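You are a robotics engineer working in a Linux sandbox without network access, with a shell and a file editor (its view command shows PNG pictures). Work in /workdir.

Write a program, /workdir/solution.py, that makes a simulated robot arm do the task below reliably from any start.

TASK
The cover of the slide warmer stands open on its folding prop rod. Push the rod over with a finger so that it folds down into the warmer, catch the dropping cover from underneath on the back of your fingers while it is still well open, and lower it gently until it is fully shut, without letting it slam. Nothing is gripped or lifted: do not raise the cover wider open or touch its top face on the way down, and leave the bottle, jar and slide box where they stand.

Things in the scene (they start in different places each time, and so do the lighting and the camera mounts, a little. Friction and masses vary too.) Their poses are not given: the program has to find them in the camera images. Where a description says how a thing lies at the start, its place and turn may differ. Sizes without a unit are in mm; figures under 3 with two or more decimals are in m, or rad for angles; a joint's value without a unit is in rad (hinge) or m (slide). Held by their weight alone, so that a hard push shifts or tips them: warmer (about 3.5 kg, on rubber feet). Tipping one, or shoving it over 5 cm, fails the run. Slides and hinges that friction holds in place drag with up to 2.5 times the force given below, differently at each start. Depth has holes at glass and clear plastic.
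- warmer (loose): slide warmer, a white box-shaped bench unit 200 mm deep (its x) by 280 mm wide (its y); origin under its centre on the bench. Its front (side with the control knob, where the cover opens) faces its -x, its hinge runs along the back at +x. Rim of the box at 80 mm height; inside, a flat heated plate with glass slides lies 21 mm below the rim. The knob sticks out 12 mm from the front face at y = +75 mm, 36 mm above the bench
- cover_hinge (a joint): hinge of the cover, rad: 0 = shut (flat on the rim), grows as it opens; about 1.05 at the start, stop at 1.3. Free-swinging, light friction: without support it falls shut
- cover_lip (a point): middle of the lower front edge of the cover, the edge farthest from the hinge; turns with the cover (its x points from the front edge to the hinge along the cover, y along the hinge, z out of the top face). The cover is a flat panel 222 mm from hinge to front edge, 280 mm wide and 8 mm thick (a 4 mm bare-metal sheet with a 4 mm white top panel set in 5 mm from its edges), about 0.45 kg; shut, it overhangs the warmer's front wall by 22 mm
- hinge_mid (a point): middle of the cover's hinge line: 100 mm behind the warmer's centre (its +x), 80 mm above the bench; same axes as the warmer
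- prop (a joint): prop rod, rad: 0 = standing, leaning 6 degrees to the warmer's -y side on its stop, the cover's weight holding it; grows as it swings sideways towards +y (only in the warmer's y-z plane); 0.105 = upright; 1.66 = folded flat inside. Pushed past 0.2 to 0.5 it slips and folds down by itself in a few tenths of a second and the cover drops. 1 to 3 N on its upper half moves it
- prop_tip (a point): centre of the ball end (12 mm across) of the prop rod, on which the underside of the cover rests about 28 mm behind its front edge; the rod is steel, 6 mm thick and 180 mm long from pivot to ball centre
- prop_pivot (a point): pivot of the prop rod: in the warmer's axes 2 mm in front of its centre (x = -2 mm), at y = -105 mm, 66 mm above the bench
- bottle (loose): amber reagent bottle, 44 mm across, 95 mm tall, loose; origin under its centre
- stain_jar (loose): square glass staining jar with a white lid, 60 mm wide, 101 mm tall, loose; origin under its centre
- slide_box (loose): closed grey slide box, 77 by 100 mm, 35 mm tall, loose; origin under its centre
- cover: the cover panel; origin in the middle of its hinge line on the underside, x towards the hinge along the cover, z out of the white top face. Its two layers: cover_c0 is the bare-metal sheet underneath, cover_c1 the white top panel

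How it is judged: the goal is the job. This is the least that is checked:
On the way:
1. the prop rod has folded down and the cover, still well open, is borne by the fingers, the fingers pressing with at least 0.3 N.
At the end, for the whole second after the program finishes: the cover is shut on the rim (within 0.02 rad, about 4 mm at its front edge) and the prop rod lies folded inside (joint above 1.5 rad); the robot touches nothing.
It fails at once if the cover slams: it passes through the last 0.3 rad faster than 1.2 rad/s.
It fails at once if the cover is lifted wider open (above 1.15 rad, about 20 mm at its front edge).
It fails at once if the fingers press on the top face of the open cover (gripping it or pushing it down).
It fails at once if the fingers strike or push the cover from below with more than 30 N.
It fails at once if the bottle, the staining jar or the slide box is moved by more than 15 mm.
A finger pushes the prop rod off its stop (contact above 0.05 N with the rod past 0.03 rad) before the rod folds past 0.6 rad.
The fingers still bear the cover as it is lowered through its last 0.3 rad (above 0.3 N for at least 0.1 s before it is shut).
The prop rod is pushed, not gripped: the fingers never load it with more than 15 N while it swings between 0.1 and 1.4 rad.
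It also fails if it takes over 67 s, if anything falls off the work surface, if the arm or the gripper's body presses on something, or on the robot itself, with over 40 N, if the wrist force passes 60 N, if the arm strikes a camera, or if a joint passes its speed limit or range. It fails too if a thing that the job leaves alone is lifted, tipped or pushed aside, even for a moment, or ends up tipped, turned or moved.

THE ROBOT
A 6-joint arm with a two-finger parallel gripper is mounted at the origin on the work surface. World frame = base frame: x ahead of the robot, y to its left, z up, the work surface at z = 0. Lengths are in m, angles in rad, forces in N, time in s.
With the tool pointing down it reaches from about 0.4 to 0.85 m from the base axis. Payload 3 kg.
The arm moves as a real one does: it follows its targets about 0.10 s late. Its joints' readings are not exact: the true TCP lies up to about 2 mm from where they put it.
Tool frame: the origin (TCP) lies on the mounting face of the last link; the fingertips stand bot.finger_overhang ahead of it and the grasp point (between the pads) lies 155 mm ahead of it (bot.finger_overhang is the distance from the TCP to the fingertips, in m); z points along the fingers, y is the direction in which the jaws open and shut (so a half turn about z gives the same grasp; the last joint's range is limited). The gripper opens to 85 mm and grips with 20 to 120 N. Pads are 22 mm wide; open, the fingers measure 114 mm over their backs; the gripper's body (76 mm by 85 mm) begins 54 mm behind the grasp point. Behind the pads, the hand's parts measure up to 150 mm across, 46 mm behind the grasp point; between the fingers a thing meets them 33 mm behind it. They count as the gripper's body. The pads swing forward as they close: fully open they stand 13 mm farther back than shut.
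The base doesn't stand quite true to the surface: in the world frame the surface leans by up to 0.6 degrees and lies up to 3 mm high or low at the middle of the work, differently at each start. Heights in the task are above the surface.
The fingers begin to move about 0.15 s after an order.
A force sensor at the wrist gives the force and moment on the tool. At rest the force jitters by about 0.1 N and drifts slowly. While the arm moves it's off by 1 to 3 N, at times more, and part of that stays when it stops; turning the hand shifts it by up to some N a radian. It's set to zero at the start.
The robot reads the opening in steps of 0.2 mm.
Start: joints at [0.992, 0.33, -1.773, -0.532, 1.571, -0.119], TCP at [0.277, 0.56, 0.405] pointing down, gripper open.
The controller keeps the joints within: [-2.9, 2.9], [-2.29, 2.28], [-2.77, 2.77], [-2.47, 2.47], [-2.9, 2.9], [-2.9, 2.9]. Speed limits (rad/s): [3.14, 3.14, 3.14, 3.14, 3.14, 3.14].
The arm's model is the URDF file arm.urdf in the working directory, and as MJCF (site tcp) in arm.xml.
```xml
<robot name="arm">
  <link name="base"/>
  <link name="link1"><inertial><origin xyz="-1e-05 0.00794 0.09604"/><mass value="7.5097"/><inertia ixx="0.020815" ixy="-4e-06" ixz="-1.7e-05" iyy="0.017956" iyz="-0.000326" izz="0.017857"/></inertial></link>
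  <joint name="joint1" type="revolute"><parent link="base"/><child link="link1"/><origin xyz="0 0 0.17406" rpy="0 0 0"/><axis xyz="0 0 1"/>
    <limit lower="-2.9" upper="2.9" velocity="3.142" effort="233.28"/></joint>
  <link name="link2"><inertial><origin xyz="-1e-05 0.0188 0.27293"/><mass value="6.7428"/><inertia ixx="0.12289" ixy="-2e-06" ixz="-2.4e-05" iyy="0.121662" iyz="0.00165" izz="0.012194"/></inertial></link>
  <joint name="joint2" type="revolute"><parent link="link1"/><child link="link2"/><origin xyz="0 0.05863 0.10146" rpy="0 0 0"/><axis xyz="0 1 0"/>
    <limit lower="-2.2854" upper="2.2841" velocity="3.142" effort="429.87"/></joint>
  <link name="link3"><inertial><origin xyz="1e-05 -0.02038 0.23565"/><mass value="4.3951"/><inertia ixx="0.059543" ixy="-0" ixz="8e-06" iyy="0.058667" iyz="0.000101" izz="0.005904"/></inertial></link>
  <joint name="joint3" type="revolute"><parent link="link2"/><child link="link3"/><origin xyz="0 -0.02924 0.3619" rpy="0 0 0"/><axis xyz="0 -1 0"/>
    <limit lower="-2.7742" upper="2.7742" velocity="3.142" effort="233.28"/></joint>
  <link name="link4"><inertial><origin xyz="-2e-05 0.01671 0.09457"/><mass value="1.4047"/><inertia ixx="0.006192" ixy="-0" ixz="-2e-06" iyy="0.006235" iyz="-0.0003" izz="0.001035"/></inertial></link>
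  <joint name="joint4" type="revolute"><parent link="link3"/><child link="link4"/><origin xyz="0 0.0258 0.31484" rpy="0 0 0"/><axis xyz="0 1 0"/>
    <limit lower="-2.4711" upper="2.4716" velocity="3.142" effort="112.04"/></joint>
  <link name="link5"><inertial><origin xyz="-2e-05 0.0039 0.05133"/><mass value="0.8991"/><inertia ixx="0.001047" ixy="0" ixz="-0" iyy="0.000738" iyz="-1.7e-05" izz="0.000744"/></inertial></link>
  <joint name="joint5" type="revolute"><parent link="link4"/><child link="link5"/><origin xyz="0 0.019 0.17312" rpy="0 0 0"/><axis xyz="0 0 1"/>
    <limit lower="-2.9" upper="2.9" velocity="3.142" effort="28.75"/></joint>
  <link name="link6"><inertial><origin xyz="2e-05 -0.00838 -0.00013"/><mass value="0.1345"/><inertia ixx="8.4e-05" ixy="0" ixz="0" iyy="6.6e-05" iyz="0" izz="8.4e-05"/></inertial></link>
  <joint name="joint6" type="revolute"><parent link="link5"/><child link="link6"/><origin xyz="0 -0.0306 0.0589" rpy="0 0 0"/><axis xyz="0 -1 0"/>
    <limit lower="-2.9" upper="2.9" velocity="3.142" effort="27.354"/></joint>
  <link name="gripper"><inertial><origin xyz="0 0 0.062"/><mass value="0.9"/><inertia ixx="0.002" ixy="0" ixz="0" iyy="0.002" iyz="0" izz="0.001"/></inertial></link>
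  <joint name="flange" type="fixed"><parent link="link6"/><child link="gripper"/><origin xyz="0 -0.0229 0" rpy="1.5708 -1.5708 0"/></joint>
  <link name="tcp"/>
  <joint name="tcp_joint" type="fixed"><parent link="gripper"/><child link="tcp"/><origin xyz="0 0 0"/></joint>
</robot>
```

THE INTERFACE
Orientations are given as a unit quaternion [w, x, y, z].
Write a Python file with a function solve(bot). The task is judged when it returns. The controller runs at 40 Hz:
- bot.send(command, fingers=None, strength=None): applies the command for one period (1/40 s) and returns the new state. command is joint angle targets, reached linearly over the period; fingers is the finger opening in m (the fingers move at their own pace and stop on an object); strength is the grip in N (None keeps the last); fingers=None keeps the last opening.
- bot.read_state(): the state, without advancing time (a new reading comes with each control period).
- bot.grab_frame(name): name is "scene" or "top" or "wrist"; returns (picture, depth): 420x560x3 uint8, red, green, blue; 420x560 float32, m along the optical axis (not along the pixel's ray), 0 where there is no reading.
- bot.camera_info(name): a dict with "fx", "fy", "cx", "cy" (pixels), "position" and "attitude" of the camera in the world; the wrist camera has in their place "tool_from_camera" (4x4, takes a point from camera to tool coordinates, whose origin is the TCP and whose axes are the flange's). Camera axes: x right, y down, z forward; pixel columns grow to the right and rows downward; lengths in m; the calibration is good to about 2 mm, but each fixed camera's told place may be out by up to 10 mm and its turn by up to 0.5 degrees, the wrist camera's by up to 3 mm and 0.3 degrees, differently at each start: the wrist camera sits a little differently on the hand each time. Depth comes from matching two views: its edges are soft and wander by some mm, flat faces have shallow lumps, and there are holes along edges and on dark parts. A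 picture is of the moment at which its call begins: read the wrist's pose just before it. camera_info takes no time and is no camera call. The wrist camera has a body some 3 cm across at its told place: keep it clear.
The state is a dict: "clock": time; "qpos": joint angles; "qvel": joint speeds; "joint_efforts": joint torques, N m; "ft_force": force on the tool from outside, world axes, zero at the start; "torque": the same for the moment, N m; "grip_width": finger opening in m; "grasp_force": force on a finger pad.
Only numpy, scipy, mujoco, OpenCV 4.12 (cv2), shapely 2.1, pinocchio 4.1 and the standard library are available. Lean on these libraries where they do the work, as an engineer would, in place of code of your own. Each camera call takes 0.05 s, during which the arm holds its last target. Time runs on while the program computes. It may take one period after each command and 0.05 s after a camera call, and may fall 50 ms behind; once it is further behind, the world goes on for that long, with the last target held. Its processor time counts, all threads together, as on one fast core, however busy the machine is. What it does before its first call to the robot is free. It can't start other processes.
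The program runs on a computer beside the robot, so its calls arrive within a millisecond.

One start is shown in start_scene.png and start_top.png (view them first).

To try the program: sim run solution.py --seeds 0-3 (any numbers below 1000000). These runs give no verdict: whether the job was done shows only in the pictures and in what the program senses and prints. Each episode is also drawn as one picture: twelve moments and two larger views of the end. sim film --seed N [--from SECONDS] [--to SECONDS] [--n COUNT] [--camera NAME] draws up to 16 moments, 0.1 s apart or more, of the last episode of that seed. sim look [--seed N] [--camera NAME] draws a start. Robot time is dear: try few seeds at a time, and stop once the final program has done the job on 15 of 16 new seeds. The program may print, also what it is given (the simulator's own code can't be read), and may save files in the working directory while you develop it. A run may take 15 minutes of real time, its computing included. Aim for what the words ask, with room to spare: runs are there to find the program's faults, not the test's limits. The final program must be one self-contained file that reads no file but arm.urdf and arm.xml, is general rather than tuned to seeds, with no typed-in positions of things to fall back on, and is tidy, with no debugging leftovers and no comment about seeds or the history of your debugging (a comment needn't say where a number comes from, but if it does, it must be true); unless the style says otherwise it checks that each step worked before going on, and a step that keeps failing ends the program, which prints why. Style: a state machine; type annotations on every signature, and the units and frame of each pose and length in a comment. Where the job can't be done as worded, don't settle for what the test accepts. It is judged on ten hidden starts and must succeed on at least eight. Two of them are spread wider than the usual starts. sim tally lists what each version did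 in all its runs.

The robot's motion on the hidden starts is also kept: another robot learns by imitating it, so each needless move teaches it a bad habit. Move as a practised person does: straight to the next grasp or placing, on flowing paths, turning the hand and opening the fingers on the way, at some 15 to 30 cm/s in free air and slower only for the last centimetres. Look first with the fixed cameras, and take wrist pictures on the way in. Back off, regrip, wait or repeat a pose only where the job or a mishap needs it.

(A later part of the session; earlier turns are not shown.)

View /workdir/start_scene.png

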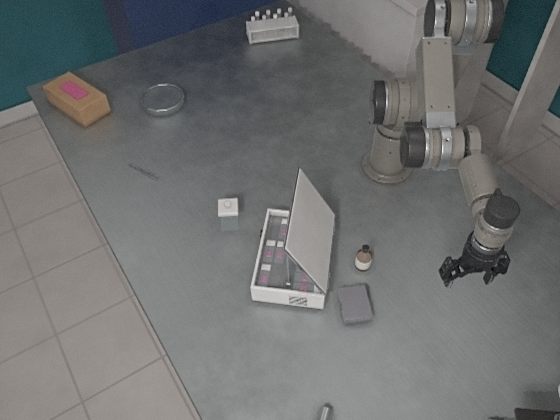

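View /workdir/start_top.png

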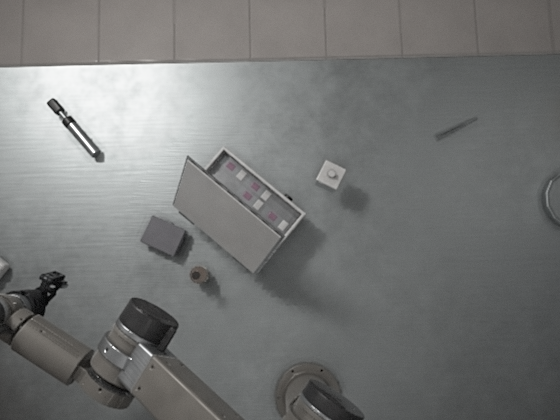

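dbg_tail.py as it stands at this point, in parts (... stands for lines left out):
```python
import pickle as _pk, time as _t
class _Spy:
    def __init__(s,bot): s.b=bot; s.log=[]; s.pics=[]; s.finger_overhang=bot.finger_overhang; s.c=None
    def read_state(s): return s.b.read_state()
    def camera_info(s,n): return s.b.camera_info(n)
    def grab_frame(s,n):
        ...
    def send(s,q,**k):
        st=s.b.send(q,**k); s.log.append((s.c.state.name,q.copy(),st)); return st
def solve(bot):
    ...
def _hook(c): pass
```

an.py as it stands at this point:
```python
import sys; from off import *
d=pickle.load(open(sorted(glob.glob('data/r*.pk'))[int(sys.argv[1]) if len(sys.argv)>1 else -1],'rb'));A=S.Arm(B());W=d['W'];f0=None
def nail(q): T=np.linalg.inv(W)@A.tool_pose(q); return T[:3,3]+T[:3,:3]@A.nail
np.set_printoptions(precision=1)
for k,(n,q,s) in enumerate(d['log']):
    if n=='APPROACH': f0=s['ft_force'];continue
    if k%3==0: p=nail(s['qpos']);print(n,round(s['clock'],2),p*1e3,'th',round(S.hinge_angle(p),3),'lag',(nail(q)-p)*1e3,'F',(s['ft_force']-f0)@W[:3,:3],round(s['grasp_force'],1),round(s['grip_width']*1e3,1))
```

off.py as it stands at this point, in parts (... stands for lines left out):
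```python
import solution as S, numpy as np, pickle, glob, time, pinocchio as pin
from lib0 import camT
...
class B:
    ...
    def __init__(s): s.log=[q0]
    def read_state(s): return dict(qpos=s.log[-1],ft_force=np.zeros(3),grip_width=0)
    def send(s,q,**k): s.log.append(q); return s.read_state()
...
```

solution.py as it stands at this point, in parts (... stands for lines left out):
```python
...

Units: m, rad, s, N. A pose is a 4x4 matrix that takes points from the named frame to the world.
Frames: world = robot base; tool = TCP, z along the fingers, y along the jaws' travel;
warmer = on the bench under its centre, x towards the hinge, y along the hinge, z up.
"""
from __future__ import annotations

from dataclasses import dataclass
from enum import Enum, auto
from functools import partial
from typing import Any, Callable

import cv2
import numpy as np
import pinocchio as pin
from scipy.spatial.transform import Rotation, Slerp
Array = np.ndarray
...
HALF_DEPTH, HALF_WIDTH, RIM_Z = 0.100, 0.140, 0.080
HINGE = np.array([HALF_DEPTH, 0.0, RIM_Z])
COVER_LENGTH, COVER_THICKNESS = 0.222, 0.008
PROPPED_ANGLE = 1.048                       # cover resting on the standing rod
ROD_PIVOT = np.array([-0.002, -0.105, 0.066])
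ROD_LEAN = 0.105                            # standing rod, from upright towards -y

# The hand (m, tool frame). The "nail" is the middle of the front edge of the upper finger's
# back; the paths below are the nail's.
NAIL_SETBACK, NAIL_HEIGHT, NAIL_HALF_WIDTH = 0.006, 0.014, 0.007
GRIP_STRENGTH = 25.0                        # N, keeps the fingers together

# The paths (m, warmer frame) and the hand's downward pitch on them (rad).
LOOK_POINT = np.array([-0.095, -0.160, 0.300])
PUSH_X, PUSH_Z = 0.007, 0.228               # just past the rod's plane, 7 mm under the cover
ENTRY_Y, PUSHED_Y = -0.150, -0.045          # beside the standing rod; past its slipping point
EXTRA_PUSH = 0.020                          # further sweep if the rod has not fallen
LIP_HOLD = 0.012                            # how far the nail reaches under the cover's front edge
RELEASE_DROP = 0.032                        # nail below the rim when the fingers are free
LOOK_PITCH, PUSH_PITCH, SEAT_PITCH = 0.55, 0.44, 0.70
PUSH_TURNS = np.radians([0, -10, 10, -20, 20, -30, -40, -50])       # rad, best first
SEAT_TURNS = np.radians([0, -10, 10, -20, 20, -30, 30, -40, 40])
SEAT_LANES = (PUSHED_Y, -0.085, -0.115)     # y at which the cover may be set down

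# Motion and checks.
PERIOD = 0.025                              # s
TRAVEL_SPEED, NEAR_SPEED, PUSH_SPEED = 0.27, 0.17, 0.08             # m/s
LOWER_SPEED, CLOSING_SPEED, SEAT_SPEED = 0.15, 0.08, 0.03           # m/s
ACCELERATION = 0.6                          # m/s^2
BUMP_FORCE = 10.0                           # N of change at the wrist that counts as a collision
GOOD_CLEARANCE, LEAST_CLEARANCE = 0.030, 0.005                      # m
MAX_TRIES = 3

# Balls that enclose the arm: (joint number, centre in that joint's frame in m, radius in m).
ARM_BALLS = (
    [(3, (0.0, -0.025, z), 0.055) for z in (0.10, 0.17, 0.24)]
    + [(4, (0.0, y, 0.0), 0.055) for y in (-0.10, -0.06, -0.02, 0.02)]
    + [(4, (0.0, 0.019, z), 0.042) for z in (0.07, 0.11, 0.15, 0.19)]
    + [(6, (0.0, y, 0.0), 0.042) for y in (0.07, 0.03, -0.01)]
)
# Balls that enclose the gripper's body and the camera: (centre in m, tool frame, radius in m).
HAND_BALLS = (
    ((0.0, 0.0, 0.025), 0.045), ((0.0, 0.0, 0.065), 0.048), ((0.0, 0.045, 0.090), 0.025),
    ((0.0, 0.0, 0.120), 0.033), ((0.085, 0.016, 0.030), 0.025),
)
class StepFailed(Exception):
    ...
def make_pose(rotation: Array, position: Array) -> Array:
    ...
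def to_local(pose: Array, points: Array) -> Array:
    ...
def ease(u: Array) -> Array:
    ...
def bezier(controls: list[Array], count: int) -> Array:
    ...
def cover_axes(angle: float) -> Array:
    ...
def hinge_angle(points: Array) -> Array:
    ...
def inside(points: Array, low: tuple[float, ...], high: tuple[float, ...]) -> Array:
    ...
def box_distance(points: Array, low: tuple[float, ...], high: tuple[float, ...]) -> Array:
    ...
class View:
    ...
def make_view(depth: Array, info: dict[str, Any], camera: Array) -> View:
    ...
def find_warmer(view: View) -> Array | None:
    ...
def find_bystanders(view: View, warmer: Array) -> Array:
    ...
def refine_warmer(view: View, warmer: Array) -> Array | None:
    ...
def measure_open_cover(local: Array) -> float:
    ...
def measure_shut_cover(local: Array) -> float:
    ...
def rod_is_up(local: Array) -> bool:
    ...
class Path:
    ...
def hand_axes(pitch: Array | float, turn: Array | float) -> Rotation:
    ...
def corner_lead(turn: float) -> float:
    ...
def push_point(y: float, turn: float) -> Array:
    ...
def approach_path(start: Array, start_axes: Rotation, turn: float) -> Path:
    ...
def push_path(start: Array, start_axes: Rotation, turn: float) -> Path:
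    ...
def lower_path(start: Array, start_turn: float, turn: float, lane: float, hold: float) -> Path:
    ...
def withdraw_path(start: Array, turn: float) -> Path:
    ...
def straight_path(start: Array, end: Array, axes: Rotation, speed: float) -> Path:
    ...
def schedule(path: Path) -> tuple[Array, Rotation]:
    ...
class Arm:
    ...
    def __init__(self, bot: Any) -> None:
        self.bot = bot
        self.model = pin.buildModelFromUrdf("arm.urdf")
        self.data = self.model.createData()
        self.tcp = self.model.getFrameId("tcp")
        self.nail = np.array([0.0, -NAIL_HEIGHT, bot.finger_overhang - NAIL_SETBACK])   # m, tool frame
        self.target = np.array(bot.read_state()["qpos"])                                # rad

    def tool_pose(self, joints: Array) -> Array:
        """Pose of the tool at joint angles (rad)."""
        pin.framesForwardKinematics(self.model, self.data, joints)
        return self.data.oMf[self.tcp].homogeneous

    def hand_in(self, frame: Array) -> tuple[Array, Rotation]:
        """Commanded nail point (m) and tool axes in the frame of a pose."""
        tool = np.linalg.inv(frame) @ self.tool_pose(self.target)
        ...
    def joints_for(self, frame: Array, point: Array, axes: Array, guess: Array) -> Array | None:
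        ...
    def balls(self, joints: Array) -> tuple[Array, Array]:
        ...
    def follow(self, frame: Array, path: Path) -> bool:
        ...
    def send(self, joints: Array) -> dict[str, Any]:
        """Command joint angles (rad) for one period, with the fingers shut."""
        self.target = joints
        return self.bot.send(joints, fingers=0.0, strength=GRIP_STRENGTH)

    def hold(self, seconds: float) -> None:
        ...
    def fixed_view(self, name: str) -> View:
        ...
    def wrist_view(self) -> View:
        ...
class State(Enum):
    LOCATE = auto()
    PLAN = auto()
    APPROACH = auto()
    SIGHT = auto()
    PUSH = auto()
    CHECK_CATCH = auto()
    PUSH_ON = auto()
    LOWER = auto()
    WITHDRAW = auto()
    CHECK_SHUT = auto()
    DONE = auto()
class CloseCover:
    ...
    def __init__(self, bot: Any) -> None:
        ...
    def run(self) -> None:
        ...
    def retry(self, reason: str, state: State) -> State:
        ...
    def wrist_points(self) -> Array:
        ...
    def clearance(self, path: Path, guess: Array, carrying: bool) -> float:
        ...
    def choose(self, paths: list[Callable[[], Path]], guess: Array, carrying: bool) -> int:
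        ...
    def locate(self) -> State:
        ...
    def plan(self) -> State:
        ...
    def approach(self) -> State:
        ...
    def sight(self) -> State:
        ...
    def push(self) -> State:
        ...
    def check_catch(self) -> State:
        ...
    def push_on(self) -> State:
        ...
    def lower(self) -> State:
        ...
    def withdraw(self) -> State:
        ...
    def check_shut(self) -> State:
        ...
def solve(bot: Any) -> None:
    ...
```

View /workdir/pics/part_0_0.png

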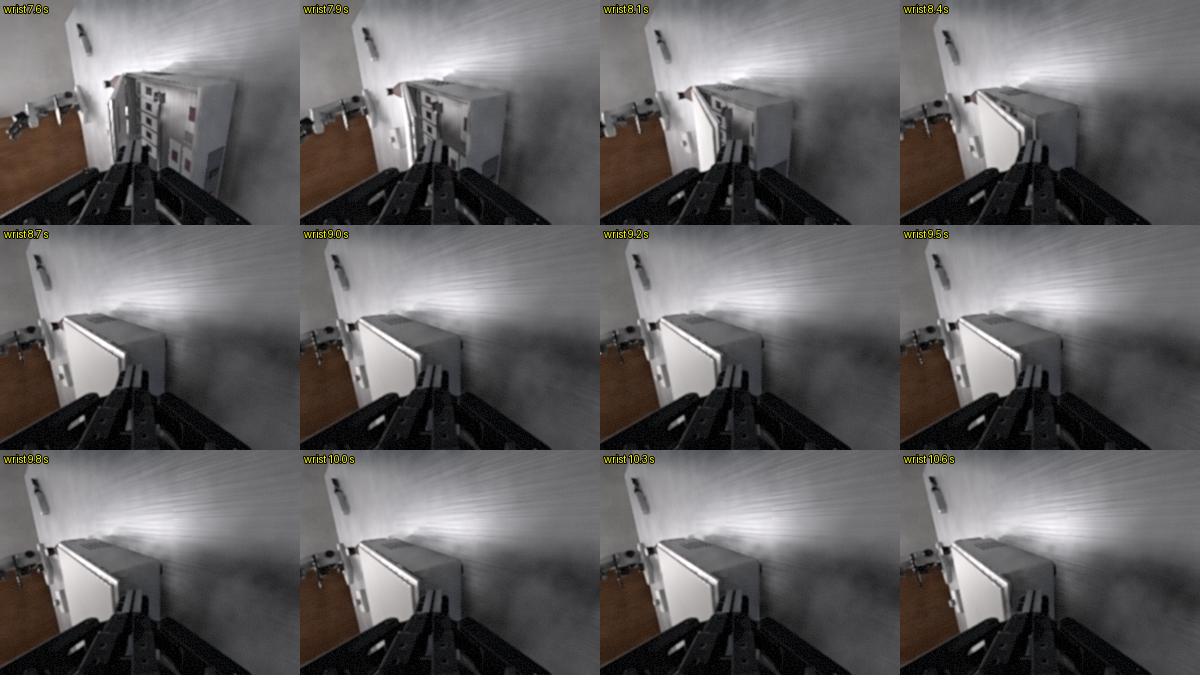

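```bash
cd /workdir; cat > an2.py <<'E'
import sys; from off import *
d=pickle.load(open(sorted(glob.glob('data/r*.pk'))[int(sys.argv[1]) if len(sys.argv)>1 else -1],'rb'))
t=np.array([s['clock'] for n,q,s in d['log']]);C=np.array([q for n,q,s in d['log']]);Q=np.array([s['qpos'] for n,q,s in d['log']]);E=np.array([s['joint_efforts'] for n,q,s in d['log']])
import cv2
im=np.full((1320,1800,3),255,'u1')
for j in range(6):
    o=110+220*j;cv2.line(im,(0,o),(1800,o),(0,0,0))
    for k in (-10,-5,5,10): cv2.line(im,(0,o+k*10),(1800,o+k*10),(220,220,220))
    e=np.interp(t-.1,t,C[:,j])-Q[:,j];v=np.gradient(C[:,j],t);va=np.gradient(Q[:,j],t)
    for y,c in ((e*1e4,(0,0,255)),(v*200,(255,0,0)),(va*200,(0,160,0))): cv2.polylines(im,[np.c_[t*140,o-y].astype('i4')],False,c)
for s in range(13): cv2.line(im,(s*140,0),(s*140,1320),(220,220,220))
cv2.imwrite('pics/m.png',im)
E
python3 an2.py
```

View /workdir/pics/m.png

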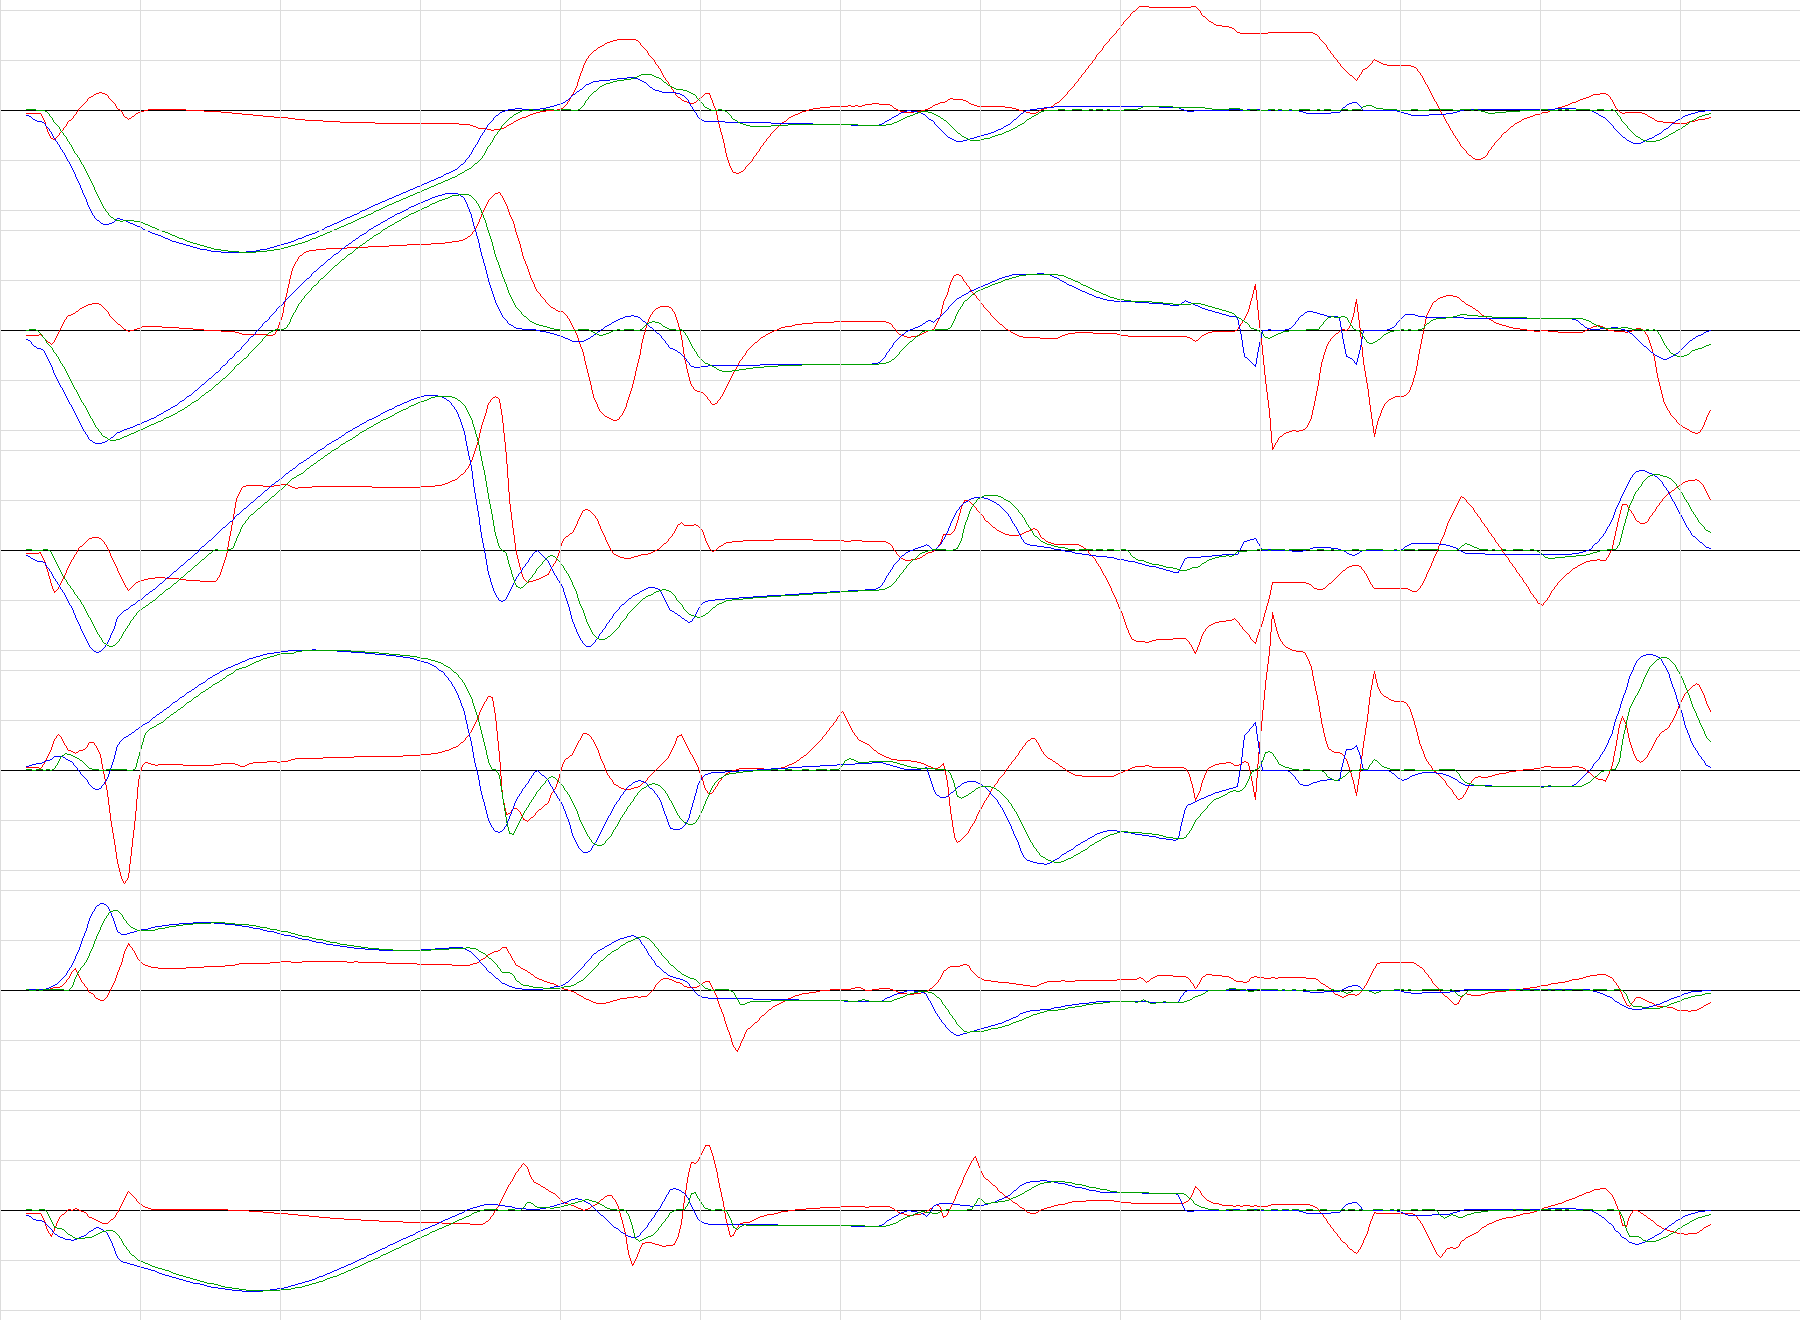

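```bash
cd /workdir; cat > an3.py <<'E'
import sys; from off import *
exec(open('t.py').read().split('rows=[]')[0])
d=pickle.load(open(sorted(glob.glob('data/r*.pk'))[int(sys.argv[1]) if len(sys.argv)>1 else -1],'rb'));A=S.Arm(B());W=d['W']
ps=[];ims=[]
for n,c,st,(rgb,z),i in d['pics'][1:]:
    T=A.tool_pose(st['qpos']);P=cloud(z,i,T@i['tool_from_camera']).reshape(-1,3);P=P[~np.isnan(P[:,0])];L=S.to_local(W,P);G=S.to_local(T,P)
    fr=L[S.inside(L,(-.112,-.13,.02),(-.09,-.01,.06))];pad=G[S.inside(G,(.007,-.006,.145),(.016,.006,.165))]
    print(n,np.median(fr,0) if len(fr) else 0,'pad',np.median(pad,0))
    ps.append((L[(L[:,1]>-.135)&(L[:,1]<0)],(0,2),(-.2,0)))
    ims.append(cv2.resize(rgb[250:370,200:320,::-1].copy(),(800,800),interpolation=cv2.INTER_CUBIC))
    for p in [(.011,s*y,.1734) for s in(1,-1) for y in (0,.008)]+[(.007,s*.014,.1674) for s in (1,-1)]:
        c=np.linalg.inv(i['tool_from_camera'])@np.r_[p,1];u=c[0]/c[2]*i['fx']+i['cx'];v=c[1]/c[2]*i['fy']+i['cy'];cv2.circle(ims[-1],(int((u-199.5)*800/120),int((v-249.5)*800/120)),4,(0,0,255),-1)
cv2.imwrite('pics/m.png',cv2.resize(np.vstack([plot(ps[:3]),np.uint8(255*(np.hstack(ims[:3])/255)**.6)]),None,fx=.8,fy=.8,interpolation=cv2.INTER_AREA))
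E
python3 an3.py
```

View /workdir/pics/m.png

```text
SIGHT [-0.1    -0.0742  0.0416] pad [0.0095 0.0003 0.1543]
CHECK_CATCH 0 pad [0.0096 0.0003 0.1538]
CHECK_SHUT [-0.0974 -0.1023  0.0417] pad [0.0095 0.0004 0.1539]
```

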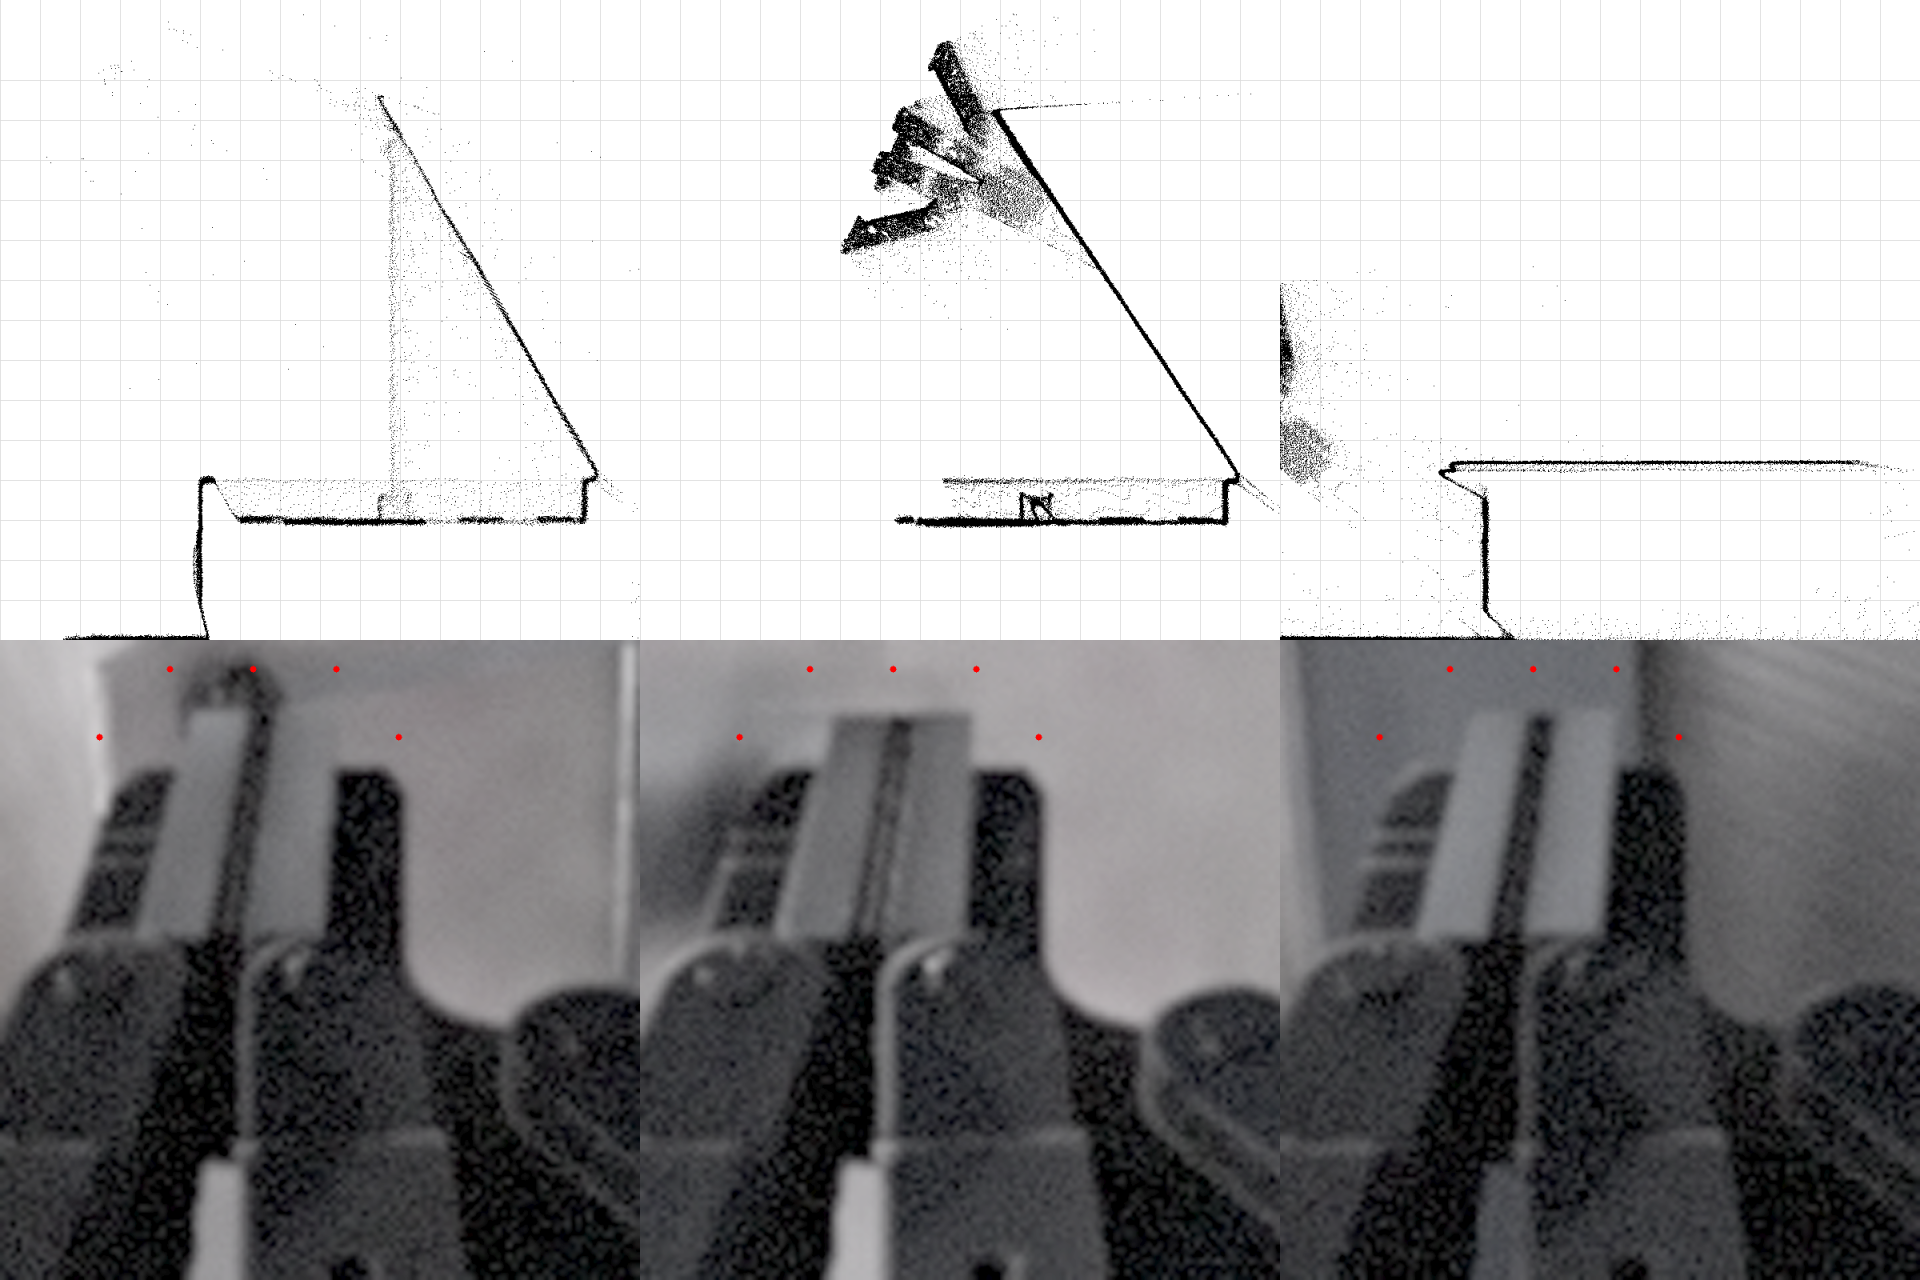

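```bash
cd /workdir; python3 - <<'E'
s=open('solution.py').read()
s=s.replace('''MAX_TRIES = 3
''','''MAX_TRIES = 3

# The joints stick for about 0.01 rad when they reverse; an outer loop takes that up.
LAG = 0.10                                  # s by which the arm follows its targets
STICTION = np.array([0.004, 0.004, 0.004, 0.004, 0.002, 0.002])     # rad of lead along the motion
TRACK_P, TRACK_I, TRIM_LIMIT = 0.4, 4.0, 0.012                      # 1, 1/s, rad
''')
s=s.replace('''                                # rad

    def tool_pose''','''                                # rad
        self.history = deque([(bot.read_state()["clock"], self.target)], maxlen=16)     # s, rad
        self.lead, self.trim = np.zeros(6), np.zeros(6)                                 # rad

    def tool_pose''')
s=s.replace('''        """Command joint angles (rad) for one period, with the fingers shut."""
        self.target = joints
        return self.bot.send(joints, fingers=0.0, strength=GRIP_STRENGTH)
''','''        """Track joint angles (rad) for one period, with the fingers shut."""
        state = self.bot.read_state()
        self.history.append((state["clock"], self.target))
        times, targets = zip(*self.history)
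        due = np.array([np.interp(state["clock"] - LAG, times, column) for column in np.transpose(targets)])
        error = due - state["qpos"]
        self.lead = np.clip(self.lead + 4.0 * (joints - self.target), -STICTION, STICTION)
        self.trim = np.clip(self.trim + TRACK_I * PERIOD * error, -TRIM_LIMIT, TRIM_LIMIT)
        self.target = joints
        state = self.bot.send(joints + self.lead + self.trim + TRACK_P * error, fingers=0.0, strength=GRIP_STRENGTH)
        self.history.append((state["clock"], joints))
        return state
''')
s=s.replace("from dataclasses","from collections import deque\nfrom dataclasses")
s=s.replace("= 0.006, 0.014, 0.007","= 0.008, 0.013, 0.007").replace("LIP_HOLD = 0.012 ","LIP_HOLD = 0.013 ")
s=s.replace("0.55, 0.44, 0.70","0.55, 0.44, 0.60").replace("(PUSHED_Y, -0.085, -0.115)","(PUSHED_Y,)")
s=s.replace("GOOD_CLEARANCE, LEAST_CLEARANCE = 0.030, 0.005","GOOD_CLEARANCE, LEAST_CLEARANCE = 0.020, 0.005")
open('solution.py','w').write(s)
s=open('dbg_tail.py').read()
s=s.replace("s.log.append((s.c.state.name,q.copy(),st))","s.log.append((s.c.state.name,s.c.arm.target.copy(),st))")
open('dbg_tail.py','w').write(s)
s=open('an.py').read()
s=s.replace("f0=None","f0=None;t=np.array([s['clock'] for n,q,s in d['log']]);C=np.array([q for n,q,s in d['log']])").replace("(nail(q)-p)","(nail(np.array([np.interp(s['clock']-.1,t,c) for c in C.T]))-p)").replace("'lag'","'err'")
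open('an.py','w').write(s)
E
cat solution.py dbg_tail.py > dbg.py; sim run dbg.py --seeds 0; python3 an.py; python3 an2.py
```

View /workdir/pics/m.png

```text
seed 0: ran (12.03 s, 0.06 s of it while the program computed)
  peaks (forces smoothed over 0.04 s; joint_speed as a share of its limit): {'wrist_N': 5.34, 'joint_speed': 0.24}
  printed:
    Rod folded; cover caught at 1.00 rad
    Cover shut (0.003 rad)
    W [ 0.438 -0.047  0.003] 86 {'push_turn': np.float64(0.0), 'seat_turn': np.float64(0.0), 'lane': np.float64(-0.045), 'lip_hold': np.float64(0.013)} {'APPROACH': 0.07, 'PUSH': 3.83, 'LOWER': 6.48, 'WITHDRAW': 9.86}
seed 0 drawn, picture: /workdir/pics/film_12_0.png
1 run
Traceback (most recent call last):
  File "/workdir/an.py", line 2, in <module>
    d=pickle.load(open(sorted(glob.glob('data/r*.pk'))[int(sys.argv[1]) if len(sys.argv)>1 else -1],'rb'));A=S.Arm(B());W=d['W'];f0=None;t=np.array([s['clock'] for n,q,s in d['log']]);C=np.array([q for n,q,s in d['log']])
                                                                                                             ~~~~~^^^^^
  File "/workdir/solution.py", line 354, in __init__
    self.history = deque([(bot.read_state()["clock"], self.target)], maxlen=16)     # s, rad
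                           ~~~~~~~~~~~~~~~~^^^^^^^^^
KeyError: 'clock'
```

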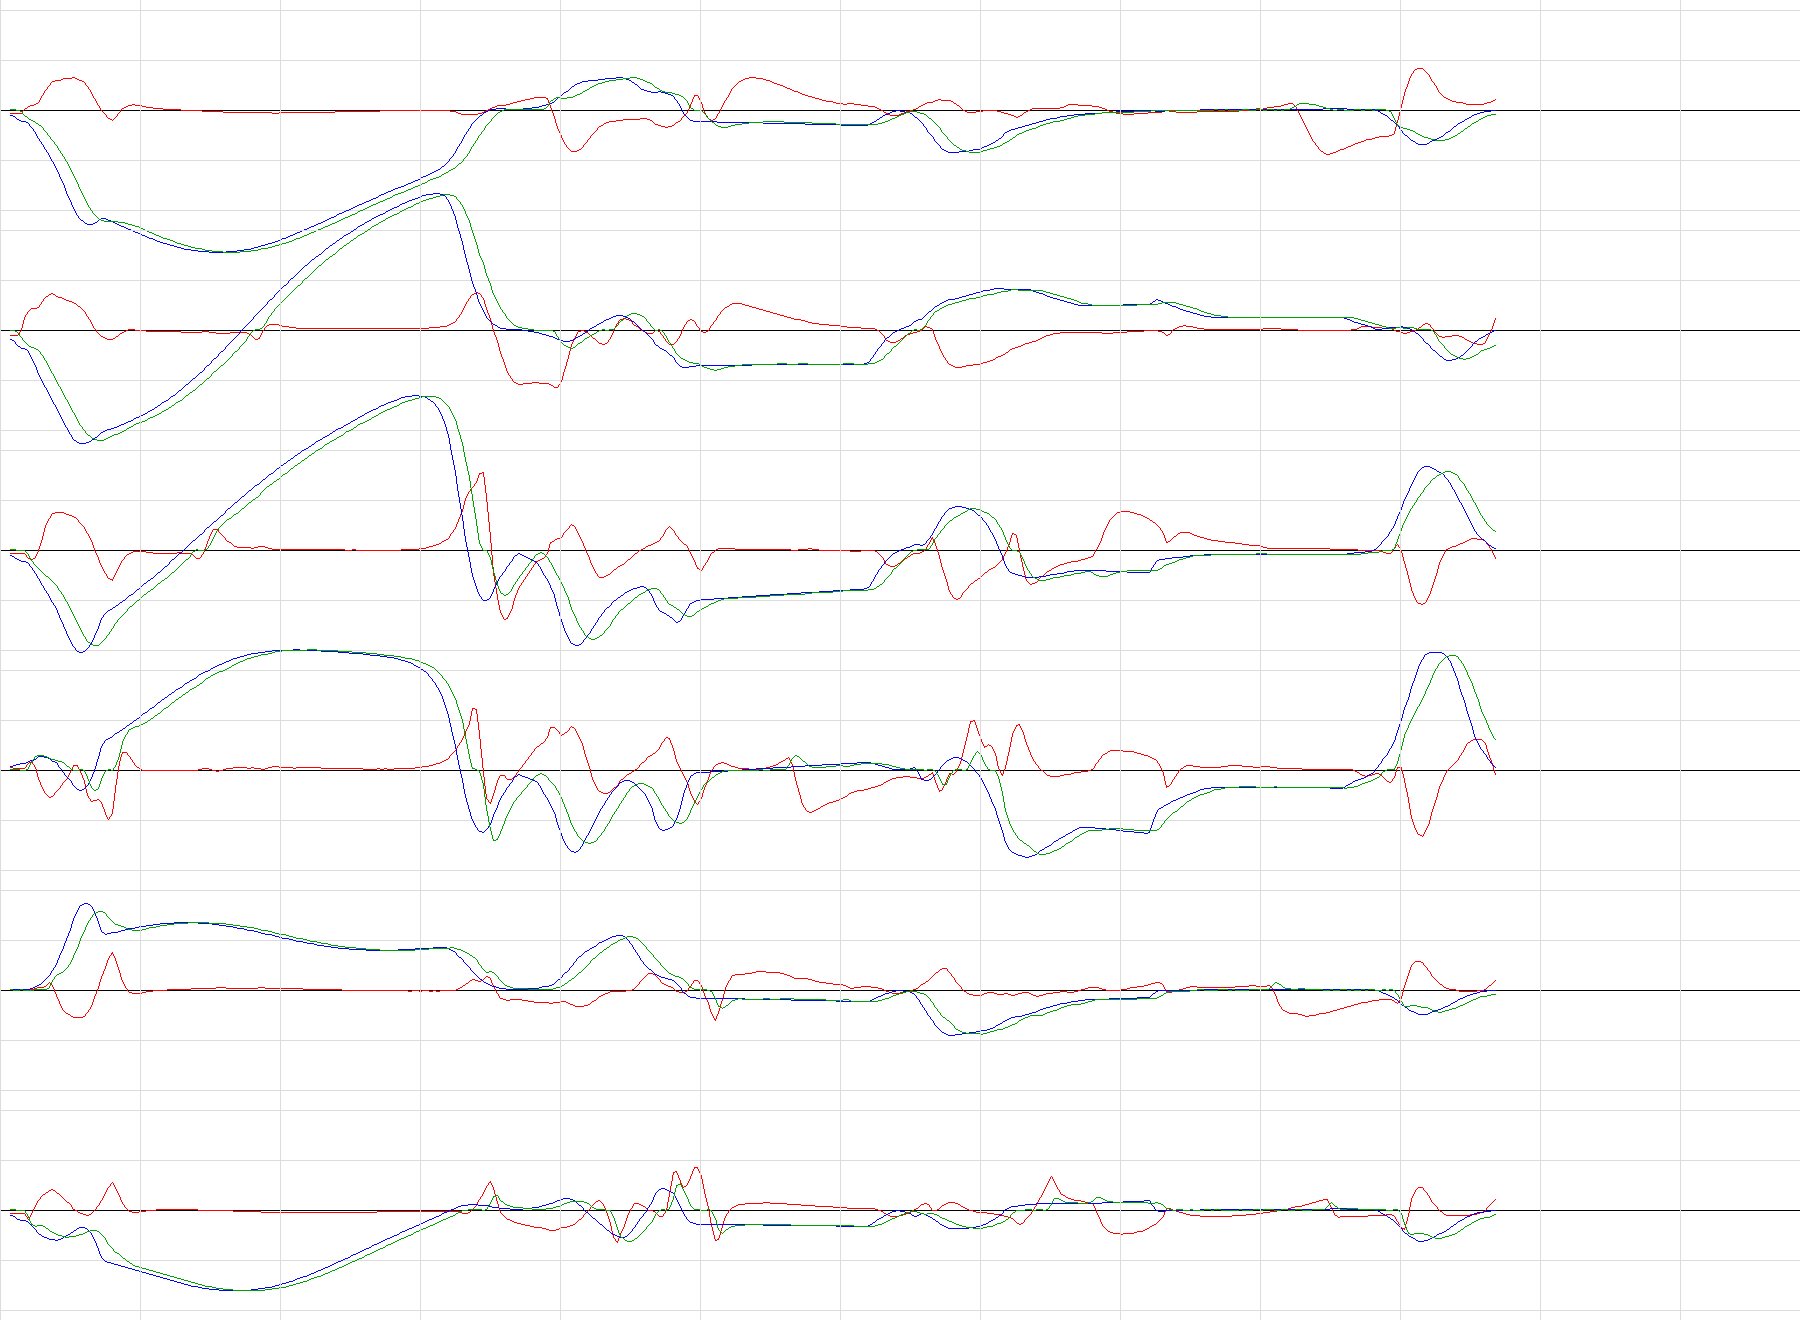

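```bash
cd /workdir; sed -i 's/return dict(qpos=s.log\[-1\]/return dict(clock=len(s.log)*.025,qpos=s.log[max(-4,-len(s.log))]/' off.py; python3 an.py; python3 an3.py
```

```text
PUSH 3.86 [ -89.6 -167.5  295.1] th 0.848 err [1.3 1.  2.3] F [ 0.1 -0.1  0.6] 0.0 0.0
PUSH 3.93 [ -88.9 -167.6  294.4] th 0.848 err [0.7 1.  2.9] F [-0.3  0.5  0.4] 0.0 0.0
PUSH 4.01 [ -85.8 -167.5  292.7] th 0.853 err [-1.3  1.   3. ] F [ 0.7 -0.1  0.2] 0.0 0.0
PUSH 4.08 [ -82.3 -167.5  291.2] th 0.859 err [-2.4  1.   1.4] F [-0.8 -0.3  1.3] 0.0 0.0
PUSH 4.16 [ -77.6 -167.4  286.6] th 0.861 err [-2.2  1.  -0. ] F [-2.  -0.4  0.9] 0.0 0.0
PUSH 4.23 [ -70.8 -167.   278.8] th 0.861 err [-1.4  0.7 -0.3] F [-1.1 -0.   1.3] 0.0 0.0
PUSH 4.31 [ -62.2 -166.7  270. ] th 0.864 err [-0.8  0.4 -0.1] F [ 0.1 -0.1 -0.1] 0.0 0.0
PUSH 4.38 [ -52.5 -166.4  262.4] th 0.874 err [-0.6  0.3 -0.6] F [0.8 1.4 0.1] 0.0 0.0
PUSH 4.46 [ -42.3 -166.4  255.5] th 0.889 err [-0.5  0.3 -1.1] F [ 0.7 -0.8 -0.1] 0.0 0.0
PUSH 4.53 [ -31.5 -166.   247.9] th 0.906 err [-0.5  0.2 -0.4] F [ 1.3 -0.6 -0.4] 0.0 0.0
PUSH 4.61 [ -21.4 -165.4  241.2] th 0.925 err [-0.4 -0.1  0.3] F [ 0.7 -0.4  0.2] 0.0 0.0
PUSH 4.68 [ -13.1 -164.9  236.9] th 0.946 err [-0.7 -0.1  0.4] F [-0.8  0.4  1.4] 0.0 0.0
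PUSH 4.76 [  -7.1 -164.5  233.2] th 0.961 err [-1.   0.   1.2] F [-0.4  0.1  0.1] 0.0 0.0
PUSH 4.83 [  -1.7 -163.2  230.9] th 0.977 err [-0.9 -0.3  1.1] F [ 0.  -0.3 -0.1] 0.0 0.0
PUSH 4.91 [   2.9 -161.3  229.9] th 0.996 err [-0.3 -0.4 -0.2] F [ 0.3 -1.3  0.7] 0.0 0.0
PUSH 4.98 [   5.5 -157.1  228.7] th 1.005 err [ 0.9 -0.4 -0.5] F [-0.1 -0.9  0.8] 0.0 0.0
PUSH 5.06 [   7.5 -151.9  228.4] th 1.014 err [-0.5  0.4 -0.5] F [ 0.  -0.2 -0.2] 0.0 0.0
PUSH 5.13 [   7.2 -146.1  229.1] th 1.014 err [-0.2  0.6 -1.1] F [-0.1  0.8 -0.5] 0.0 0.0
PUSH 5.21 [   6.  -139.5  229.2] th 1.008 err [ 1.  -0.  -1.2] F [-0.8 -0.4  0.1] 0.0 0.0
PUSH 5.28 [   5.3 -133.4  229.2] th 1.005 err [ 1.7 -0.2 -1.2] F [-0.2 -1.1  0.5] 0.2 0.0
PUSH 5.36 [   5.1 -127.3  229. ] th 1.003 err [ 1.9 -0.2 -1. ] F [ 0.3 -0.4  1.2] 0.2 0.0
PUSH 5.43 [   5.1 -121.3  228.8] th 1.003 err [ 1.9 -0.3 -0.8] F [ 0.1 -0.3  0.6] 0.2 0.0
PUSH 5.51 [   5.3 -115.3  228.6] th 1.004 err [ 1.7 -0.2 -0.6] F [-0.6 -0.   1.1] 0.1 0.0
PUSH 5.58 [   5.5 -109.4  228.5] th 1.004 err [ 1.5 -0.1 -0.5] F [0.1 0.2 1. ] 0.0 0.0
PUSH 5.66 [   5.8 -103.5  228.4] th 1.005 err [ 1.2 -0.1 -0.4] F [ 0.3 -0.8  1. ] 0.0 0.0
PUSH 5.73 [  6.5 -96.6 228.1] th 1.008 err [ 0.5 -1.  -0.1] F [-0.1 -0.8  1.4] 0.0 0.0
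PUSH 5.81 [  6.8 -90.5 227.9] th 1.009 err [ 0.2 -1.1  0. ] F [ 0.1 -0.5  0.8] 0.0 0.0
PUSH 5.88 [  6.9 -84.7 228. ] th 1.009 err [ 0.1 -0.9  0. ] F [-0.6 -0.3  1.4] 0.0 0.0
PUSH 5.96 [  7.  -78.8 228. ] th 1.01 err [ 0.  -0.8  0. ] F [ 0.4 -0.6  0.8] 0.0 0.0
PUSH 6.03 [  7.  -72.9 228. ] th 1.01 err [-0.  -0.7  0. ] F [ 0.1 -0.3  0.7] 0.1 0.0
PUSH 6.11 [  6.9 -67.1 228. ] th 1.01 err [ 0.1 -0.4 -0. ] F [-0.6 -1.3  0.3] 0.5 -0.0
PUSH 6.18 [  7.  -61.1 228. ] th 1.01 err [-0.  -0.5  0. ] F [-0.8 -0.8  0.8] 0.5 -0.0
PUSH 6.26 [  7.1 -55.2 228. ] th 1.01 err [-0.1 -0.4  0. ] F [-1.3 -0.2  0.3] 0.5 -0.0
PUSH 6.33 [  7.1 -50.1 228. ] th 1.01 err [-0.1  0.2  0. ] F [-1.1 -0.1  0.6] 0.5 -0.0
PUSH 6.41 [  7.1 -46.7 228. ] th 1.01 err [-0.1  0.4 -0. ] F [-0.6 -0.6 -0.1] 0.5 -0.0
LOWER 6.53 [  7.  -44.9 227.9] th 1.009 err [ 0.  -0.1  0. ] F [-0.8 -0.9 -0.1] 0.5 -0.0
LOWER 6.61 [  6.4 -44.7 227.8] th 1.006 err [ 0.2 -0.3 -0. ] F [ 0.  -0.6  0.5] 0.4 -0.0
LOWER 6.68 [  4.5 -44.2 225.9] th 0.991 err [ 0.2 -0.8  0.8] F [ 0.  -1.5  0.7] 0.3 -0.0
LOWER 6.76 [ -1.4 -45.3 224. ] th 0.957 err [1.  0.3 0.6] F [ 0.2  0.3 -0.1] 0.4 -0.0
LOWER 6.83 [-10.3 -46.3 222.3] th 0.911 err [1.2 1.3 0.1] F [-0.  -0.4  0.1] 0.4 -0.0
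LOWER 6.91 [-21.  -46.9 220.4] th 0.859 err [1.1 1.9 0.1] F [0.7 0.9 0.1] 0.4 -0.0
LOWER 6.98 [-32.1 -46.8 218.5] th 0.809 err [1.1 1.8 0.3] F [ 0.2 -0.6  0. ] 0.5 -0.0
LOWER 7.06 [-42.7 -46.1 215.9] th 0.761 err [0.7 1.1 0.6] F [-0.2  0.1 -0.1] 0.5 -0.0
LOWER 7.13 [-52.9 -45.4 212.3] th 0.713 err [0.2 0.4 0.7] F [0.4 0.3 0.6] 0.5 -0.0
LOWER 7.21 [-62.5 -45.2 206.7] th 0.662 err [-0.1  0.2  1. ] F [-0.  -0.   0.5] 0.5 -0.0
LOWER 7.28 [-71.2 -46.  199.6] th 0.61 err [0.3 1.  0.5] F [ 0.2  0.4 -1.4] 0.6 -0.0
LOWER 7.36 [-78.3 -46.4 191.4] th 0.559 err [ 1.1  1.4 -0.6] F [-0.1 -1.4  0. ] 0.6 -0.0
LOWER 7.43 [-83.6 -45.9 181.7] th 0.506 err [ 0.8  0.9 -0.5] F [-0.5 -0.4  0. ] 0.6 -0.0
LOWER 7.51 [-88.2 -45.5 172.2] th 0.455 err [ 0.4  0.5 -0.4] F [-1.3 -0.4 -0.5] 0.7 -0.0
LOWER 7.58 [-92.1 -45.3 163.5] th 0.41 err [ 0.4  0.4 -0.3] F [-1.8 -1.8 -0.7] 0.8 -0.0
LOWER 7.66 [-95.4 -45.3 155.7] th 0.37 err [ 0.5  0.3 -0.3] F [-2.3 -0.7 -0.3] 0.9 -0.0
LOWER 7.73 [-97.9 -45.2 148.7] th 0.334 err [ 0.5  0.2 -0.2] F [-1.8 -0.3  0.1] 1.0 -0.0
LOWER 7.81 [-99.8 -45.1 142.4] th 0.303 err [ 0.4  0.1 -0. ] F [-2.5 -1.1 -0.2] 1.1 -0.0
LOWER 7.88 [-101.   -44.7  136. ] th 0.272 err [-0.2 -0.3  0.6] F [-2.2 -1.   0.6] 1.1 -0.0
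LOWER 7.96 [-101.9  -44.2  129.7] th 0.242 err [-0.8 -0.8  1.1] F [-2.5 -0.7 -0.3] 1.2 -0.0
LOWER 8.03 [-103.   -44.   123.8] th 0.212 err [-1.1 -1.   1.1] F [-3.7 -0.5 -0.6] 1.3 -0.0
LOWER 8.11 [-104.3  -44.   118. ] th 0.184 err [-1. -1.  1.] F [-4.1 -0.   0.4] 1.5 -0.0
LOWER 8.18 [-105.5  -44.1  112.2] th 0.156 err [-0.9 -0.9  0.9] F [-4.1  0.9 -0.1] 1.7 -0.0
LOWER 8.26 [-106.5  -44.1  106.4] th 0.127 err [-0.7 -0.9  0.8] F [-4.7  0.9 -0.3] 1.7 -0.0
LOWER 8.33 [-107.3  -44.3  100.8] th 0.1 err [-0.7 -0.7  0.5] F [-5.   1.8 -0. ] 1.6 -0.0
LOWER 8.41 [-107.7  -44.4   95.5] th 0.074 err [-0.7 -0.6  0.3] F [-4.8  2.5 -0.4] 1.8 -0.0
LOWER 8.48 [-108.2  -44.5   90.9] th 0.052 err [-0.5 -0.5  0.3] F [-4.5  3.  -0.3] 1.8 -0.0
LOWER 8.56 [-108.4  -44.6   87. ] th 0.033 err [-0.4 -0.4  0.3] F [-4.   2.6 -0.9] 1.7 -0.0
LOWER 8.63 [-108.6  -44.6   83.8] th 0.018 err [-0.4 -0.4  0.3] F [-4.4  2.7 -1.7] 1.7 -0.0
LOWER 8.71 [-108.7  -44.7   81.1] th 0.005 err [-0.3 -0.3  0.2] F [-4.   2.8 -0.4] 1.6 -0.0
LOWER 8.78 [-108.8  -44.8   78.7] th -0.006 err [-0.2 -0.2  0.2] F [-3.2  2.3 -1.1] 1.7 -0.0
LOWER 8.86 [-108.8  -44.8   76.5] th -0.017 err [-0.1 -0.2  0.2] F [-3.3  3.4 -1.7] 1.7 -0.0
LOWER 8.93 [-108.9  -44.8   74.3] th -0.027 err [-0.1 -0.2  0.1] F [-3.4  4.  -0.9] 1.7 -0.0
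LOWER 9.01 [-108.9  -44.9   72.1] th -0.038 err [ 0.  -0.1  0.1] F [ 0.4 -0.2  1. ] 0.0 -0.0
LOWER 9.08 [-108.9  -44.9   69.9] th -0.048 err [ 0.2 -0.1  0. ] F [-0.2  0.7  0.8] 0.0 -0.0
LOWER 9.16 [-108.7  -45.3   67.9] th -0.058 err [ 0.1  0.3 -0.2] F [ 0.3 -0.4  0.7] 0.0 -0.0
LOWER 9.23 [-108.6  -45.3   65.6] th -0.069 err [ 0.1  0.3 -0.2] F [-0.4  0.5  0.4] 0.0 -0.0
LOWER 9.31 [-107.6  -45.6   63.4] th -0.08 err [-0.8  0.6 -0.2] F [-0.3 -0.   0.4] 0.0 -0.0
LOWER 9.38 [-106.4  -45.8   61.1] th -0.091 err [-1.7  0.8 -0.2] F [ 0.2 -0.1  0.8] 0.0 -0.0
LOWER 9.46 [-105.6  -45.9   58.9] th -0.102 err [-2.3  0.9 -0.2] F [ 0.1 -0.1  0.8] 0.0 -0.0
LOWER 9.53 [-105.5  -45.9   56.6] th -0.113 err [-2.2  0.9 -0.2] F [ 0.1 -0.3  0.3] 0.0 -0.0
LOWER 9.61 [-105.4  -45.8   54.4] th -0.124 err [-2.   0.8 -0.1] F [-0.1 -0.7  1.3] 0.0 -0.0
LOWER 9.68 [-105.4  -45.7   52.2] th -0.135 err [-1.8  0.7 -0.2] F [-0.  -0.4  0.7] 0.0 -0.0
LOWER 9.76 [-105.3  -45.6   50.3] th -0.144 err [-1.6  0.6 -0.3] F [ 0.1 -0.2  0.6] 0.0 -0.0
LOWER 9.83 [-105.3  -45.5   49. ] th -0.15 err [-1.4  0.5 -0.2] F [ 0.2 -0.1  0.7] 0.0 -0.0
WITHDRAW 9.91 [-105.2  -45.4   48.4] th -0.153 err [-1.4  0.4 -0.2] F [0.4 0.2 0.3] 0.0 -0.0
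WITHDRAW 9.98 [-106.3  -45.2   48.2] th -0.153 err [-0.8  0.2  0.1] F [ 1.5  0.7 -0.3] 0.0 -0.0
WITHDRAW 10.06 [-111.1  -44.8   49.1] th -0.145 err [ 1.8 -0.2 -0.3] F [ 1.5 -0.1  0.3] 0.0 -0.0
WITHDRAW 10.13 [-117.3  -44.7   51.4] th -0.131 err [ 2.9 -0.3 -0.8] F [ 1.  -0.4 -1.2] 0.0 -0.0
WITHDRAW 10.21 [-125.1  -44.9   55.1] th -0.11 err [ 2.5 -0.1 -1. ] F [1.  0.8 0.2] 0.0 -0.0
WITHDRAW 10.28 [-133.6  -44.6   60.2] th -0.084 err [ 0.9 -0.4  0.1] F [-0.1  0.7 -0.4] 0.0 -0.0
WITHDRAW 10.36 [-142.5  -44.7   68.5] th -0.048 err [ 0.3 -0.3  0.3] F [-0.8 -0.2 -0.3] 0.0 -0.0
WITHDRAW 10.43 [-150.3  -44.9   78.4] th -0.006 err [ 0.3 -0.1  0.4] F [ 0.2 -0.5  0.8] 0.0 -0.0
WITHDRAW 10.51 [-156.  -45.   88.] th 0.031 err [ 0.3 -0.   0.8] F [-0.9 -0.4  1.2] 0.0 -0.0
WITHDRAW 10.58 [-159.4  -45.    95.6] th 0.06 err [ 0.3 -0.   0.9] F [-0.4 -0.   1.5] 0.0 -0.0
WITHDRAW 10.66 [-161.4  -44.9  100.9] th 0.08 err [ 0.7 -0.1 -0.1] F [-0.6 -0.7  1.2] 0.0 -0.0
SIGHT [-0.1   -0.074  0.042] pad [0.0095 0.0003 0.1539]
CHECK_CATCH 0 pad [0.0095 0.0004 0.1541]
CHECK_SHUT [-0.1001 -0.0779  0.0412] pad [0.0095 0.0004 0.1534]
```

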